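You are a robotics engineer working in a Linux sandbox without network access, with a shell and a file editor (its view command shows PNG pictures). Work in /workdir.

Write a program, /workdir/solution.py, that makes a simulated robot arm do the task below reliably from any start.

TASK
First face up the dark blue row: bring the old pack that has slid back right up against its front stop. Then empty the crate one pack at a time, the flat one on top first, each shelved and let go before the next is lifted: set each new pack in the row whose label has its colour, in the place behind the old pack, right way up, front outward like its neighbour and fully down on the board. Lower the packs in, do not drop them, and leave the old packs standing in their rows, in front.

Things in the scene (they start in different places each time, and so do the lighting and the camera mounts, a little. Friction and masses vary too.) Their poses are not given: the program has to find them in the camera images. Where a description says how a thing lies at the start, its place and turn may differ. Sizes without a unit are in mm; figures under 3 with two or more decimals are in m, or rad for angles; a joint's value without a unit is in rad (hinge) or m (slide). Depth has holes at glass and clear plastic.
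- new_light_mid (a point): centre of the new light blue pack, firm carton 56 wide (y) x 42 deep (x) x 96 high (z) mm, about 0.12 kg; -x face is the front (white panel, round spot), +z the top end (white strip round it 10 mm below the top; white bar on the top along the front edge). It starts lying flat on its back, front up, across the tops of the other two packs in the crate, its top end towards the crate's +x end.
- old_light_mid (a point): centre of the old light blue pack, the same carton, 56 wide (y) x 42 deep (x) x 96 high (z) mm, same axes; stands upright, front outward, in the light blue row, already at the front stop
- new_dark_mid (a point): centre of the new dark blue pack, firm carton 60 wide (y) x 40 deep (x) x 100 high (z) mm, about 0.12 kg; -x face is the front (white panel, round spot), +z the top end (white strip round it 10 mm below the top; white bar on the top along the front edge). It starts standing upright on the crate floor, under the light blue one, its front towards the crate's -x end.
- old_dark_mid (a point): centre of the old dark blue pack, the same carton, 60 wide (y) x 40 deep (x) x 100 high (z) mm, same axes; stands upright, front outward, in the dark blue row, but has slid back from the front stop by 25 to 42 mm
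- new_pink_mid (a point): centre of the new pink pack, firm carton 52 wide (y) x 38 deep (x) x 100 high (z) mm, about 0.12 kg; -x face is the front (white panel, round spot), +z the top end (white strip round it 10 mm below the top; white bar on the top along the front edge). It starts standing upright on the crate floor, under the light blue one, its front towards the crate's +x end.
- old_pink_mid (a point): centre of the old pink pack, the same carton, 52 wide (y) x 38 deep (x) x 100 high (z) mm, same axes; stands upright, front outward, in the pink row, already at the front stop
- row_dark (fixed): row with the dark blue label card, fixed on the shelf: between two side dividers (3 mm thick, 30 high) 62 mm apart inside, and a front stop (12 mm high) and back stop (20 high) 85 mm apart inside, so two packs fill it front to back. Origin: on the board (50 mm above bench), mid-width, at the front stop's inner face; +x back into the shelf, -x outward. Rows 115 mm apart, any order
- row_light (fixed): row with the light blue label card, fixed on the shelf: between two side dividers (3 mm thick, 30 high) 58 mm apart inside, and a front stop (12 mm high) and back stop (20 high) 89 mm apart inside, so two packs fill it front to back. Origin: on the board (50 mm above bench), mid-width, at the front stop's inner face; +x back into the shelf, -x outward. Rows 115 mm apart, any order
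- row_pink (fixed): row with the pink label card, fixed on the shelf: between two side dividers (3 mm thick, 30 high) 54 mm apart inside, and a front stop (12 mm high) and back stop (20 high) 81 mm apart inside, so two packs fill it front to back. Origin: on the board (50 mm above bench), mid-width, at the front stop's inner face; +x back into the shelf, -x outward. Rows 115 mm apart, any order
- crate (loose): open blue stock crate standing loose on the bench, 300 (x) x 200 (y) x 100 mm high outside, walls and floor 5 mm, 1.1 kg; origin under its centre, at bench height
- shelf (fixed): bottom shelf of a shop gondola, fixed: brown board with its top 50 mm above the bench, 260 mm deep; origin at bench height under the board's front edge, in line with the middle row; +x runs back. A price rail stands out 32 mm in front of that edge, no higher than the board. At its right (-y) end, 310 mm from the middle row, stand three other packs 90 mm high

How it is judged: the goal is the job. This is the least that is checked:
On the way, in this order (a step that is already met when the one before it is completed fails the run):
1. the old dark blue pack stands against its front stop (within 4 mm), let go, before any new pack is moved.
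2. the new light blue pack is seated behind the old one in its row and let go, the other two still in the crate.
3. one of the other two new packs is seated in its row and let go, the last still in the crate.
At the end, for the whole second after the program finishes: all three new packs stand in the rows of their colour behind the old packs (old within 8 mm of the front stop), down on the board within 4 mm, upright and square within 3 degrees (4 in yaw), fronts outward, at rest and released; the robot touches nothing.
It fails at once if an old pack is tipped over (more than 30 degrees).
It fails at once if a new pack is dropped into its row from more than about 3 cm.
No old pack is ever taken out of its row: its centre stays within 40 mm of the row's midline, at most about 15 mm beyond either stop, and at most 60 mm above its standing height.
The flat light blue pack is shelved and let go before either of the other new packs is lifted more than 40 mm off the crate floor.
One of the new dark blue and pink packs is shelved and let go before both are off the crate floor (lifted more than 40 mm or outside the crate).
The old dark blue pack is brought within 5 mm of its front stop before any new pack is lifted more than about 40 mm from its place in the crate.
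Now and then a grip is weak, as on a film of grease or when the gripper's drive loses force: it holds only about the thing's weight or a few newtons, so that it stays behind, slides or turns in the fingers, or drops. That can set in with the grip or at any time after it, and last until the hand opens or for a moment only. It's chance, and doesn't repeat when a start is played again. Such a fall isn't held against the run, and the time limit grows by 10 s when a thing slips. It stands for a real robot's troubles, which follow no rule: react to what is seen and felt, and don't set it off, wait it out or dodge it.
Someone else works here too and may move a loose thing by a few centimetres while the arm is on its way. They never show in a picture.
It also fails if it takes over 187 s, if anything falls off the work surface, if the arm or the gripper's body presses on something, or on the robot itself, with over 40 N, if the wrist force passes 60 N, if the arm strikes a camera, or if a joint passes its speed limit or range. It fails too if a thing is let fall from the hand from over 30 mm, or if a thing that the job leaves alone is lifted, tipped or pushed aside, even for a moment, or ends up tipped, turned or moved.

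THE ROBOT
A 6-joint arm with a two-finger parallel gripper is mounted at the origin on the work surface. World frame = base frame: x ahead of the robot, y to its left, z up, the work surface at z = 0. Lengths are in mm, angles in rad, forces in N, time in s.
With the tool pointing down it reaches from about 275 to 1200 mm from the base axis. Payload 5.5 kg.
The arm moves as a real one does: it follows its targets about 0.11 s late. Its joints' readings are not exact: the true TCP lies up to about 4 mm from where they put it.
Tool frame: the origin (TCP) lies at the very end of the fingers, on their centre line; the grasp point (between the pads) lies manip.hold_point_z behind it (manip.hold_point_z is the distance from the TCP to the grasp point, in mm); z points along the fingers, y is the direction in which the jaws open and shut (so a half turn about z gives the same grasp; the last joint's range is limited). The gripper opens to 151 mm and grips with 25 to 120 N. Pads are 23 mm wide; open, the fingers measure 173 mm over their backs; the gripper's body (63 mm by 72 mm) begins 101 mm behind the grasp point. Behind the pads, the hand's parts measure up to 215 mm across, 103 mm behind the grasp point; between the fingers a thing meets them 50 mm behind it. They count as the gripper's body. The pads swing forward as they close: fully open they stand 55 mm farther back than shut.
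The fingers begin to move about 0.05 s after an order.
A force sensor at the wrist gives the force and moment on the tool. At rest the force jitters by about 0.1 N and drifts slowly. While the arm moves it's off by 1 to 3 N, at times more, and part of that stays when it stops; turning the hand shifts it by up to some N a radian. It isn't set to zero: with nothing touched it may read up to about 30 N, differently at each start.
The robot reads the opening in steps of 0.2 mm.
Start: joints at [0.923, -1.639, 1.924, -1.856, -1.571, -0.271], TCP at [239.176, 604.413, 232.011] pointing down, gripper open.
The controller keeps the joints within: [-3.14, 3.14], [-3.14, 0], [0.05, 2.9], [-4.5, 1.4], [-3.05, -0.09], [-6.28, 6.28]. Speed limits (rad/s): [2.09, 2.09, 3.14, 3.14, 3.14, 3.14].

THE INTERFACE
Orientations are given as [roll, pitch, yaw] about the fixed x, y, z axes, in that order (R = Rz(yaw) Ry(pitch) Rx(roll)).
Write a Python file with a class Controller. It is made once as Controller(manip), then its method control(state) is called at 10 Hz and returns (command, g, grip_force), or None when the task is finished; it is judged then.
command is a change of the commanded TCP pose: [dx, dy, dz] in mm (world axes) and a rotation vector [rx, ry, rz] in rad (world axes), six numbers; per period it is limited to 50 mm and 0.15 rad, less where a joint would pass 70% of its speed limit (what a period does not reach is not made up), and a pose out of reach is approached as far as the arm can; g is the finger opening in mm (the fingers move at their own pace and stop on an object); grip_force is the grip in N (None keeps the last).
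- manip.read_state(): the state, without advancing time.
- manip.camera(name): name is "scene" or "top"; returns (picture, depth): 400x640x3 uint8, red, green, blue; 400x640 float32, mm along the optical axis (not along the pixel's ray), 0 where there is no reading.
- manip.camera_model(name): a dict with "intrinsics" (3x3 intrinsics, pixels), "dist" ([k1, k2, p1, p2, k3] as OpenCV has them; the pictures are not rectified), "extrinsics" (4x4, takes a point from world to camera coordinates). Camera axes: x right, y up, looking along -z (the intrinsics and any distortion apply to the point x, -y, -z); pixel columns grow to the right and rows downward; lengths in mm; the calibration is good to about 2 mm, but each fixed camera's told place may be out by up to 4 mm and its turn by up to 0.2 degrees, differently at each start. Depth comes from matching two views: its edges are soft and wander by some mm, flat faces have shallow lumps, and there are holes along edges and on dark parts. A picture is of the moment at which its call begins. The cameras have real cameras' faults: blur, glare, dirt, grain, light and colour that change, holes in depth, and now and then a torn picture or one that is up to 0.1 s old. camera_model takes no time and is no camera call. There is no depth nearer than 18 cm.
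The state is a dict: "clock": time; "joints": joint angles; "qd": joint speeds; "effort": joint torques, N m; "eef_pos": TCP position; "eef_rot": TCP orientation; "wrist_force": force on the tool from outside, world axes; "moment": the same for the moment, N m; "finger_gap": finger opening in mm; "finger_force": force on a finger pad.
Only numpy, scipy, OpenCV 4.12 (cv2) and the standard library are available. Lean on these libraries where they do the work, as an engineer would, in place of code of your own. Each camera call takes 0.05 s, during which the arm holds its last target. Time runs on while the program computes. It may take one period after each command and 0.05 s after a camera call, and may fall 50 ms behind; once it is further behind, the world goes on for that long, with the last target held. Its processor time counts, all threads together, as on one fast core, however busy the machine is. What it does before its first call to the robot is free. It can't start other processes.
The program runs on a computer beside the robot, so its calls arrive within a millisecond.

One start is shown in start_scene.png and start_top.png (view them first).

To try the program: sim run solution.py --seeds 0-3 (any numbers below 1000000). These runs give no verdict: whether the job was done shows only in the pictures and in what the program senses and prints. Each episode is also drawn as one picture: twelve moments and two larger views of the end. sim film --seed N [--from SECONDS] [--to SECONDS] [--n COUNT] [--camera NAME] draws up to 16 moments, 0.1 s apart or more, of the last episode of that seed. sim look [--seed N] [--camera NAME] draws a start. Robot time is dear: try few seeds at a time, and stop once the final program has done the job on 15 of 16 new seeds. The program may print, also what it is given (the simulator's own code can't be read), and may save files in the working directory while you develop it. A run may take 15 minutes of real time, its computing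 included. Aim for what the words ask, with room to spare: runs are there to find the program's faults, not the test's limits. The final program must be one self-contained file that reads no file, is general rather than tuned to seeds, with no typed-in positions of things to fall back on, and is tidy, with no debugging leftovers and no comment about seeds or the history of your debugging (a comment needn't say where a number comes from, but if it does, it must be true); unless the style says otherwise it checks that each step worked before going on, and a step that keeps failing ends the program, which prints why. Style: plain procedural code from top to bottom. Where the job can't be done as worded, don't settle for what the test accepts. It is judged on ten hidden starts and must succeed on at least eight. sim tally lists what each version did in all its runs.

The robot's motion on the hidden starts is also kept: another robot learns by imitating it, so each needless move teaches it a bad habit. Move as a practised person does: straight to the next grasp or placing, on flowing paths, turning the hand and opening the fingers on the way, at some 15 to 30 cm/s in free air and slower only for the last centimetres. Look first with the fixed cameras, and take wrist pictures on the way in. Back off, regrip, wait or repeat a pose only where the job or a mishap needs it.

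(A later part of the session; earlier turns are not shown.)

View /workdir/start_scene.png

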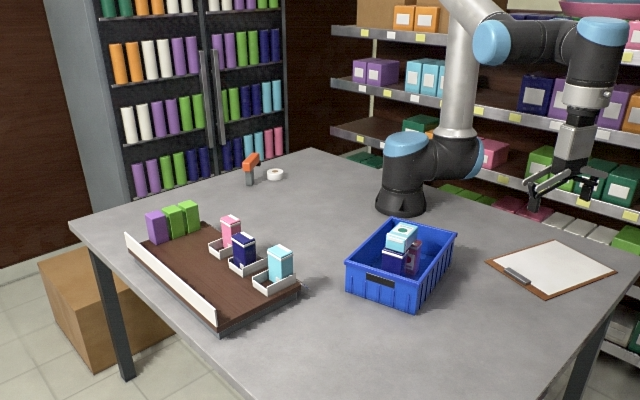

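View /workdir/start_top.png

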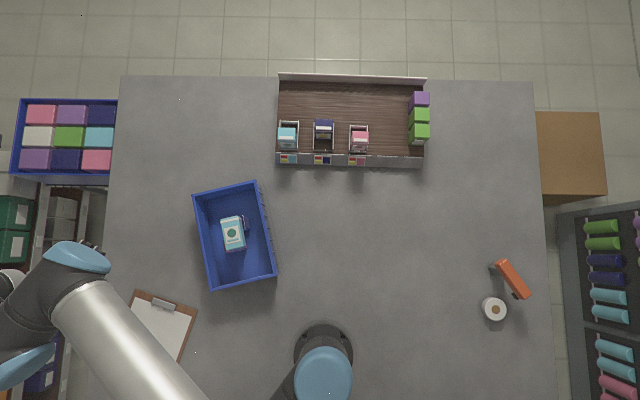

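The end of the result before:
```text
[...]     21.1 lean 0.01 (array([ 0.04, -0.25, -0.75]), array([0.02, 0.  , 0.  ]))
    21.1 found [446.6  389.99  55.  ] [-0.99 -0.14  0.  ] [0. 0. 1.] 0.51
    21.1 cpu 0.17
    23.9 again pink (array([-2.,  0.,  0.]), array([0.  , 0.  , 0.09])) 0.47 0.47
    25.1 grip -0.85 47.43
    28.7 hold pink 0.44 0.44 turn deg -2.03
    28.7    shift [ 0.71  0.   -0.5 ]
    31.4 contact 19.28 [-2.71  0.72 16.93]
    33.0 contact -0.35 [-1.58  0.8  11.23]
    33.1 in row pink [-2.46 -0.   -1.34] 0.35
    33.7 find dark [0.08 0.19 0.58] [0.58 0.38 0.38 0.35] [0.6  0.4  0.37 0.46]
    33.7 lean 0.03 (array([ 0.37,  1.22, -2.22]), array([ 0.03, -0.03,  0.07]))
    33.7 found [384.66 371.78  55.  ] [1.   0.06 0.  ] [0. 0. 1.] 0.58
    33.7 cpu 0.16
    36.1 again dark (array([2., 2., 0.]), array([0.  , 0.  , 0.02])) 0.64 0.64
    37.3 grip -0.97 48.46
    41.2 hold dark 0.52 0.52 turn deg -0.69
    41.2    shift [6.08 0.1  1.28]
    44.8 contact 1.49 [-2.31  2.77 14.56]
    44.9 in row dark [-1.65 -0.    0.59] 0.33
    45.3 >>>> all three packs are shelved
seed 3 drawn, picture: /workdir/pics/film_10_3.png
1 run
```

View /workdir/pics/film_10_3.png

```bash
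cd /workdir; cat > n.py <<'E'
import pickle,sys,numpy as np
np.set_printoptions(suppress=True,linewidth=200,precision=2)
log,ims,notes,_,_=pickle.load(open(f'data/r{sys.argv[1]}.pkl','rb'))
a,b=float(sys.argv[2]),float(sys.argv[3])
if len(sys.argv)>4:
    for (s,T,g,t),(s0,*_) in zip(log[1:],log):
        if a<=s['clock']<=b: print(round(s['clock'],2),s['eef_pos'].round(1),'v',round(np.linalg.norm(s['eef_pos']-s0['eef_pos'])/(s['clock']-s0['clock'])),g,round(s['finger_gap'],1),round(s['finger_force'],1),s['wrist_force'].round(1),s['moment'])
else:
    for n in notes:
        if a<=float(n.split()[0])<=b: print(n)
E
python3 n.py 319909 17 46 | grep -E 'low|contact'; python3 n.py 319909 3.5 9.5 l
```

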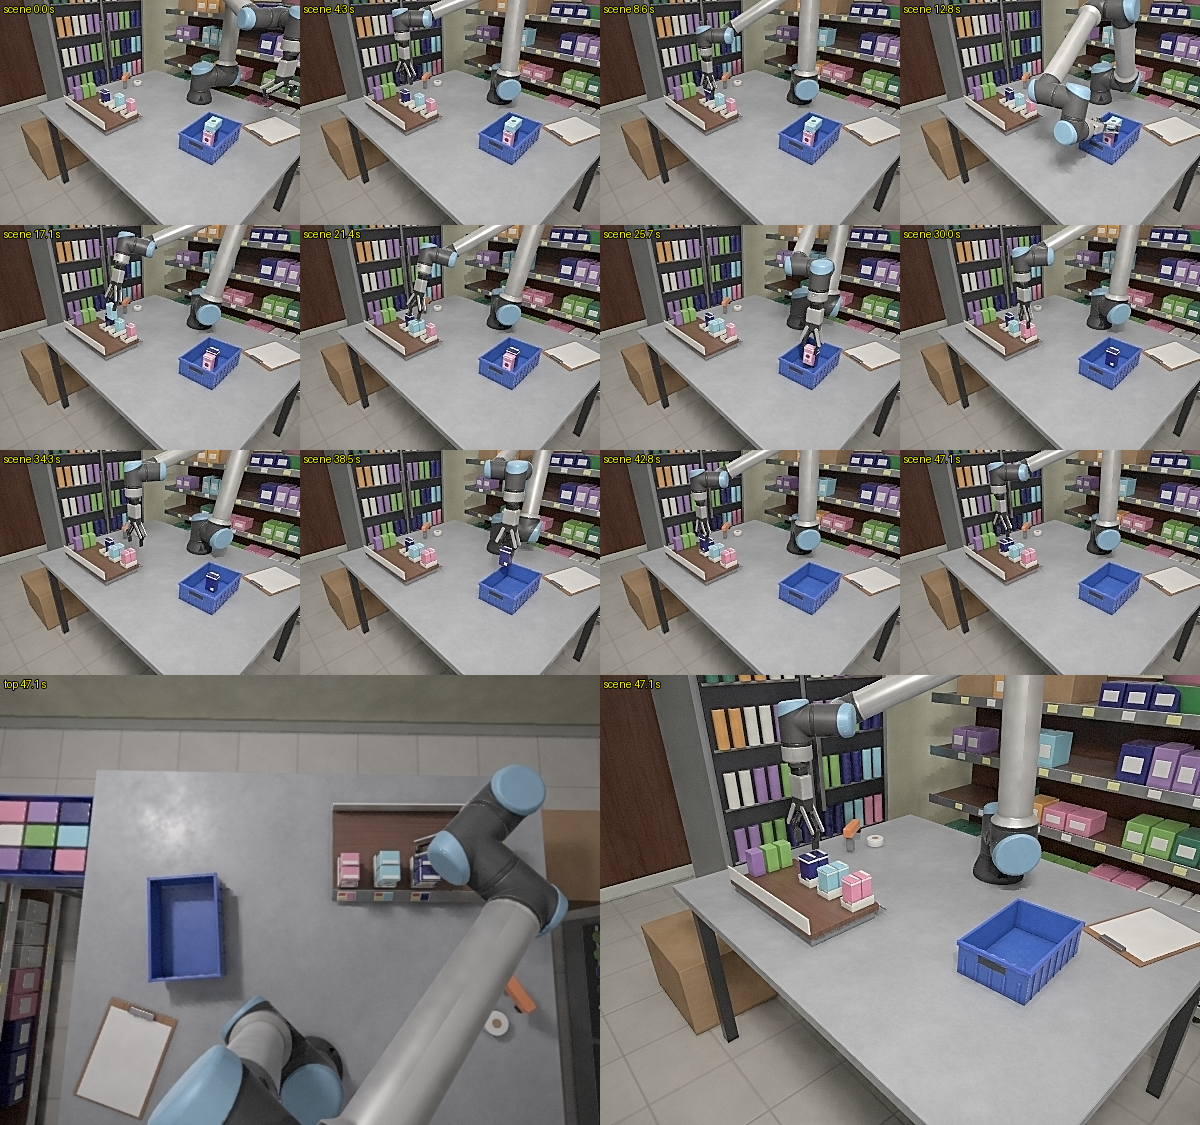

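```text
18.0   low 34.30 [0. 0.] [-0. -0.  0.]
18.1   low 32.90 [0. 0.] [-0.01  0.    0.26]
18.2   low 31.70 [0. 0.] [ 0.   -0.01  0.29]
18.3   low 30.70 [0. 0.] [-0.04  0.    0.44]
18.4   low 29.60 [0. 0.] [-0.02  0.    0.34]
18.5   low 28.50 [0. 0.] [0.07 0.01 0.04]
18.6   low 27.40 [0. 0.] [0.04 0.01 0.15]
18.7   low 26.20 [0. 0.] [0.07 0.02 0.14]
18.8   low 25.20 [0. 0.] [0.04 0.01 0.13]
18.9   low 24.10 [0. 0.] [0.   0.03 0.29]
19.0   low 23.00 [0. 0.] [-0.02  0.01  0.32]
19.1   low 21.90 [0. 0.] [0.05 0.01 0.13]
19.2   low 20.80 [0. 0.] [0.02 0.02 0.24]
19.3   low 19.70 [0. 0.] [-0.06 -0.    0.5 ]
19.4   low 18.60 [0. 0.] [-0.05  0.    0.48]
19.5   low 17.50 [0. 0.] [0.01 0.01 0.27]
19.6   low 16.10 [0. 0.] [-0.06 -0.    0.72]
19.7   low 13.20 [0. 0.] [-0.09  0.01  0.62]
19.8   low 10.00 [0. 0.] [-0.1   0.    0.57]
19.9   low 6.70 [0. 0.] [-0.02 -0.    0.41]
20.0   low 3.70 [0. 0.] [-0.08  0.    0.35]
20.1   low 2.10 [0. 0.] [0.07 0.   0.01]
20.2   low 1.00 [0. 0.] [ 0.12  0.01 -0.06]
20.3   low 0.20 [0. 0.] [-1.17  0.6   8.38]
20.4 contact 0.21 [-1.17  0.6   8.38]
29.9   low 34.30 [0. 0.] [-0. -0.  0.]
30.0   low 32.90 [0. 0.] [ 0.03 -0.03  0.4 ]
30.1   low 31.70 [0. 0.] [ 0.01 -0.02  0.25]
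30.2   low 30.60 [0. 0.] [ 0.02 -0.01  0.5 ]
30.3   low 29.60 [0. 0.] [ 0.02 -0.02  0.15]
30.4   low 28.50 [0. 0.] [ 0.04 -0.02  0.02]
30.5   low 27.30 [0. 0.] [ 0.03 -0.02 -0.09]
30.6   low 26.20 [0. 0.] [0.01 0.   0.19]
30.7   low 25.20 [0. 0.] [ 0.02 -0.    0.29]
30.8   low 24.00 [0. 0.] [ 0.03 -0.02  0.56]
30.9   low 22.90 [0. 0.] [ 0.   -0.01  0.36]
31.0   low 21.80 [0. 0.] [ 0.02 -0.    0.69]
31.1   low 20.70 [0. 0.] [ 0.03 -0.    0.24]
31.2   low 19.60 [0. 0.] [-0.31  0.08  2.05]
31.3   low 19.30 [0. 0.] [-2.71  0.72 16.93]
31.4 contact 19.28 [-2.71  0.72 16.93]
31.7   low 20.10 [-1.5  -0.02] [-0.05 -0.01  0.02]
31.8   low 20.00 [-1.5  -0.02] [ 0.03 -0.01  0.41]
31.9   low 19.10 [-1.5  -0.02] [ 0.03 -0.02 -0.06]
32.0   low 18.00 [-1.5  -0.02] [ 0.02 -0.01  0.02]
32.1   low 16.60 [-1.5  -0.02] [ 0.06 -0.01  0.47]
32.2   low 13.80 [-1.5  -0.02] [0.02 0.   0.38]
32.3   low 10.50 [-1.5  -0.02] [ 0.01 -0.01  0.23]
32.4   low 7.20 [-1.5  -0.02] [ 0.01 -0.02  0.36]
32.5   low 4.20 [-1.5  -0.02] [-0.02 -0.01  0.03]
32.6   low 2.60 [-1.5  -0.02] [ 0.01 -0.01  0.08]
32.7   low 1.50 [-1.5  -0.02] [ 0.02 -0.03  0.37]
32.8   low 0.40 [-1.5  -0.02] [ 0.01 -0.01  0.53]
32.9   low -0.30 [-1.5  -0.02] [-1.58  0.8  11.23]
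33.0 contact -0.35 [-1.58  0.8  11.23]
42.5   low 34.20 [0. 0.] [-0. -0.  0.]
42.6   low 32.80 [0. 0.] [0.   0.   0.25]
42.7   low 31.70 [0. 0.] [ 0.   -0.01  0.84]
42.8   low 30.60 [0. 0.] [ 0.   -0.01  0.4 ]
42.9   low 29.50 [0. 0.] [ 0.03 -0.01  0.09]
43.0   low 28.40 [0. 0.] [ 0.02 -0.01  0.25]
43.1   low 27.30 [0. 0.] [ 0.02 -0.    0.26]
43.2   low 26.20 [0. 0.] [0.01 0.   0.72]
43.3   low 25.10 [0. 0.] [ 0.   -0.    1.06]
43.4   low 24.00 [0. 0.] [ 0.01 -0.    0.38]
43.5   low 23.00 [0. 0.] [0.01 0.01 0.6 ]
43.6   low 21.80 [0. 0.] [0.01 0.   0.65]
43.7   low 20.70 [0. 0.] [ 0.05 -0.02  0.05]
43.8   low 19.60 [0. 0.] [ 0.02 -0.01  0.38]
43.9   low 18.50 [0. 0.] [0.01 0.   0.24]
44.0   low 17.40 [0. 0.] [ 0.01 -0.01  0.62]
44.1   low 16.00 [0. 0.] [ 0.   -0.02  0.89]
44.2   low 13.20 [0. 0.] [0.02 0.01 0.29]
44.3   low 9.90 [0. 0.] [ 0.03 -0.02  0.32]
44.4   low 6.60 [0. 0.] [ 0.   -0.01  0.71]
44.5   low 3.60 [0. 0.] [ 0.01 -0.02  0.14]
44.6   low 2.10 [0. 0.] [ 0.02 -0.01  0.15]
44.7   low 1.50 [0. 0.] [-2.31  2.77 14.56]
44.8 contact 1.49 [-2.31  2.77 14.56]
3.52 [ 526.8 -117.3  218.2] v 273 90.0 90.1 0.0 [ 1.9 -0.  -0.2] [ 0.01 -0.01 -0.01]
3.62 [ 536.9 -142.7  217. ] v 274 90.0 90.1 0.0 [ 2.3 -1.   0. ] [-0.   -0.02 -0.01]
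3.73 [ 547.  -168.1  215.5] v 273 90.0 90.1 0.0 [2.6 0.  0.8] [ 0.01 -0.02  0.  ]
3.83 [ 557.1 -193.4  213.9] v 274 90.0 90.1 0.0 [ 3.  -0.3 -0.2] [ 0.01 -0.02 -0.  ]
3.92 [ 567.2 -218.8  212. ] v 273 90.0 90.1 0.0 [3.  0.1 1.2] [ 0.   -0.02  0.  ]
4.03 [ 577.2 -244.2  209.7] v 274 90.0 90.1 0.0 [ 2.7 -1.3  0.2] [-0.   -0.01 -0.  ]
4.12 [ 587.3 -269.3  206.6] v 272 90.0 90.1 0.0 [ 2.7 -0.6  0.4] [-0.01 -0.02 -0.01]
4.22 [ 596.7 -293.1  201.7] v 261 90.0 90.1 0.0 [ 3.7 -1.5  0.5] [-0.17 -0.08 -0.  ]
4.33 [ 604.  -311.8  194.2] v 214 90.0 90.1 0.0 [ 3.  -2.3 -0.1] [-0.2  -0.09 -0.01]
4.42 [ 609.  -324.3  184.1] v 168 90.0 90.1 0.0 [ 2.7 -1.5  0.8] [-0.2  -0.09 -0.01]
4.58 [ 611.7 -331.5  170.1] v 107 90.0 90.1 0.0 [ 2.3 -0.8  1.5] [-0.09 -0.06  0.01]
4.67 [ 612.  -332.1  159.8] v 103 90.0 90.1 0.0 [ 2.2 -0.7  0.4] [-0.01 -0.02  0.  ]
4.78 [ 612.  -332.1  148.7] v 111 90.0 90.1 0.0 [ 1.8 -0.8 -0.4] [-0.   -0.02 -0.01]
4.88 [ 611.9 -332.   138.4] v 103 90.0 90.1 0.0 [ 2.4  0.1 -0.6] [-0.   -0.01 -0.  ]
4.97 [ 612. -332.  129.] v 94 90.0 90.1 0.0 [ 1.8 -0.5  0. ] [-0.   -0.01 -0.01]
5.08 [ 612.  -332.   119.8] v 92 78.0 90.1 0.0 [ 3.2 -1.4  0.2] [-0.   -0.02 -0.01]
5.17 [ 611.9 -332.   111. ] v 88 78.0 83.7 0.0 [ 2.2 -1.3 -0.6] [ 0.   -0.02 -0.01]
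5.28 [ 611.9 -332.   103.9] v 70 78.0 77.9 0.0 [ 2.3 -0.7 -0.6] [ 0.01 -0.01 -0.  ]
5.38 [ 611.9 -332.    99.2] v 47 78.0 77.9 0.0 [ 2.3 -0.9 -0.4] [ 0.   -0.01  0.  ]
5.47 [ 611.9 -332.    96.8] v 24 74.0 77.9 0.0 [ 2.1 -0.7 -0.6] [-0.01 -0.01 -0.  ]
5.58 [ 611.9 -332.    96.1] v 6 70.0 74.3 0.0 [ 2.3 -0.8  0. ] [-0.   -0.02 -0.  ]
5.67 [ 612.  -332.    96.2] v 1 66.0 70.3 0.0 [ 2.7 -0.9  0.1] [ 0.   -0.02 -0.01]
5.78 [ 611.9 -332.1   96.2] v 1 62.0 66.2 0.0 [ 2.7 -0.7 -0.1] [ 0.   -0.02 -0.  ]
5.88 [ 611.9 -332.1   96.2] v 0 58.0 62.1 0.0 [ 2.5 -0.7  0.1] [-0.05 -0.04 -0.  ]
5.97 [ 612.2 -332.3   96.5] v 5 40.0 59.3 45.2 [ 3.1 -1.   0.2] [-0.05 -0.11  0.  ]
6.08 [ 612.2 -332.3   96.5] v 1 40.0 59.3 47.0 [ 2.7 -1.1  3. ] [-0.06 -0.14 -0.01]
6.17 [ 611.9 -332.1   96.6] v 4 40.0 59.3 47.8 [ 2.3 -2.5 -1.9] [-0.73 -0.07 -0.03]
6.28 [ 611.9 -332.2   98.1] v 14 40.0 59.3 47.9 [ 2.3 -0.6 -0.9] [ 0.03 -0.03 -0.  ]
6.38 [ 611.9 -332.7   98.6] v 7 40.0 59.3 47.9 [ 2.1 -0.5 -1.2] [ 0.01 -0.01 -0.01]
6.47 [ 611.9 -333.2   98.5] v 5 40.0 59.3 47.9 [ 2.  -0.9 -1. ] [-0.   -0.02 -0.01]
6.58 [ 611.9 -333.9   98.6] v 6 40.0 59.3 47.9 [ 2.2 -0.4 -0.9] [ 0.   -0.01 -0.  ]
6.67 [ 611.9 -334.2   98.5] v 4 40.0 59.3 48.1 [ 2.2  3.  -0. ] [ 1.47 -0.04 -0.06]
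6.78 [ 611.7 -334.2   98.4] v 3 40.0 59.3 48.1 [ 2.9  1.1 -1.1] [ 0.66 -0.21 -0.03]
6.88 [ 610.2 -333.5   98.5] v 16 40.0 59.3 48.2 [ 2.3 -0.5 -1.1] [ 0.04 -0.07 -0.  ]
6.97 [ 607.3 -333.2   98.5] v 29 40.0 59.3 48.2 [ 2.6 -0.5 -1.2] [ 0.01 -0.07 -0.01]
7.08 [ 603.1 -333.2   98.5] v 42 40.0 59.3 48.2 [ 2.5 -1.1 -1. ] [ 0.   -0.05 -0.01]
7.17 [ 598.3 -333.3   98.5] v 48 40.0 59.3 48.2 [ 2.  -0.9 -1.3] [ 0.   -0.03  0.  ]
7.28 [ 593.3 -333.4   98.6] v 50 40.0 59.3 48.2 [ 2.1 -0.7 -1.4] [-0.01 -0.02  0.  ]
7.38 [ 588.5 -333.5   98.6] v 48 40.0 59.3 48.2 [ 1.9 -0.8 -0.8] [-0.    0.01 -0.  ]
7.47 [ 584.6 -333.6   98.6] v 38 40.0 59.3 48.2 [ 2.3 -0.6 -1.2] [ 0.    0.04 -0.  ]
7.58 [ 582.3 -333.6   98.5] v 23 40.0 59.3 48.2 [ 2.2 -0.8 -1.2] [-0.01  0.02 -0.01]
7.67 [ 581.1 -333.6   98.6] v 12 40.0 59.3 48.2 [ 2.3 -0.7 -0.9] [-0. -0.  0.]
7.78 [ 580.3 -333.6   98.6] v 9 40.0 59.3 48.2 [ 2.3 -1.1 -1.3] [-0.   -0.01  0.  ]
7.88 [ 579.4 -333.6   98.5] v 8 40.0 59.3 48.2 [ 2.4 -0.9 -0.8] [-0.01 -0.02 -0.  ]
7.97 [ 578.6 -333.6   98.5] v 8 40.0 59.3 48.2 [ 2.3 -0.5 -1.4] [ 0.   -0.02 -0.  ]
8.07 [ 577.8 -333.6   98.5] v 8 40.0 59.3 48.2 [ 2.4 -0.8 -1. ] [-0.01 -0.02 -0.  ]
8.18 [ 577.  -333.6   98.5] v 8 40.0 59.3 48.2 [ 2.4 -0.9 -1.4] [-0.01 -0.02 -0.01]
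8.28 [ 576.2 -333.7   98.6] v 8 40.0 59.3 48.2 [ 2.  -0.6 -1.1] [-0.01 -0.02 -0.  ]
8.38 [ 575.8 -333.7   98.7] v 5 40.0 59.3 48.1 [ 6.4 -0.5 -2. ] [ 0.12 -1.9  -0.11]
8.47 [ 575.7 -333.8   98.6] v 1 90.0 59.3 48.3 [ 7.1 -0.5  0.5] [ 0.21 -2.14 -0.11]
8.57 [ 575.8 -333.7   97.2] v 14 90.0 65.5 0.0 [ 2.6 -0.7 -0.2] [ 0.01 -0.01  0.  ]
8.93 [ 575.7 -333.6   97.3] v 0 90.0 90.1 0.0 [ 2.4 -0.8 -0.7] [-0.  0.  0.]
9.03 [ 575.6 -333.6  100.9] v 36 90.0 90.1 0.0 [ 2.7 -0.5 -0.9] [ 0.01 -0.   -0.01]
9.12 [ 575.6 -333.6  108.4] v 75 90.0 90.1 0.0 [ 2.5 -1.1 -1. ] [ 0.   -0.02 -0.  ]
9.22 [ 575.7 -333.6  119.8] v 114 90.0 90.1 0.0 [ 2.3 -0.4 -1.1] [ 0.   -0.01 -0.01]
9.32 [ 575.8 -333.7  134.6] v 148 86.0 90.1 0.0 [ 1.6 -1.7 -0.1] [-0.01 -0.01 -0.01]
9.43 [ 575.7 -332.8  150.1] v 155 86.0 86.3 0.0 [ 1.1 -1.6  0.4] [-0.16  0.01 -0.  ]
```

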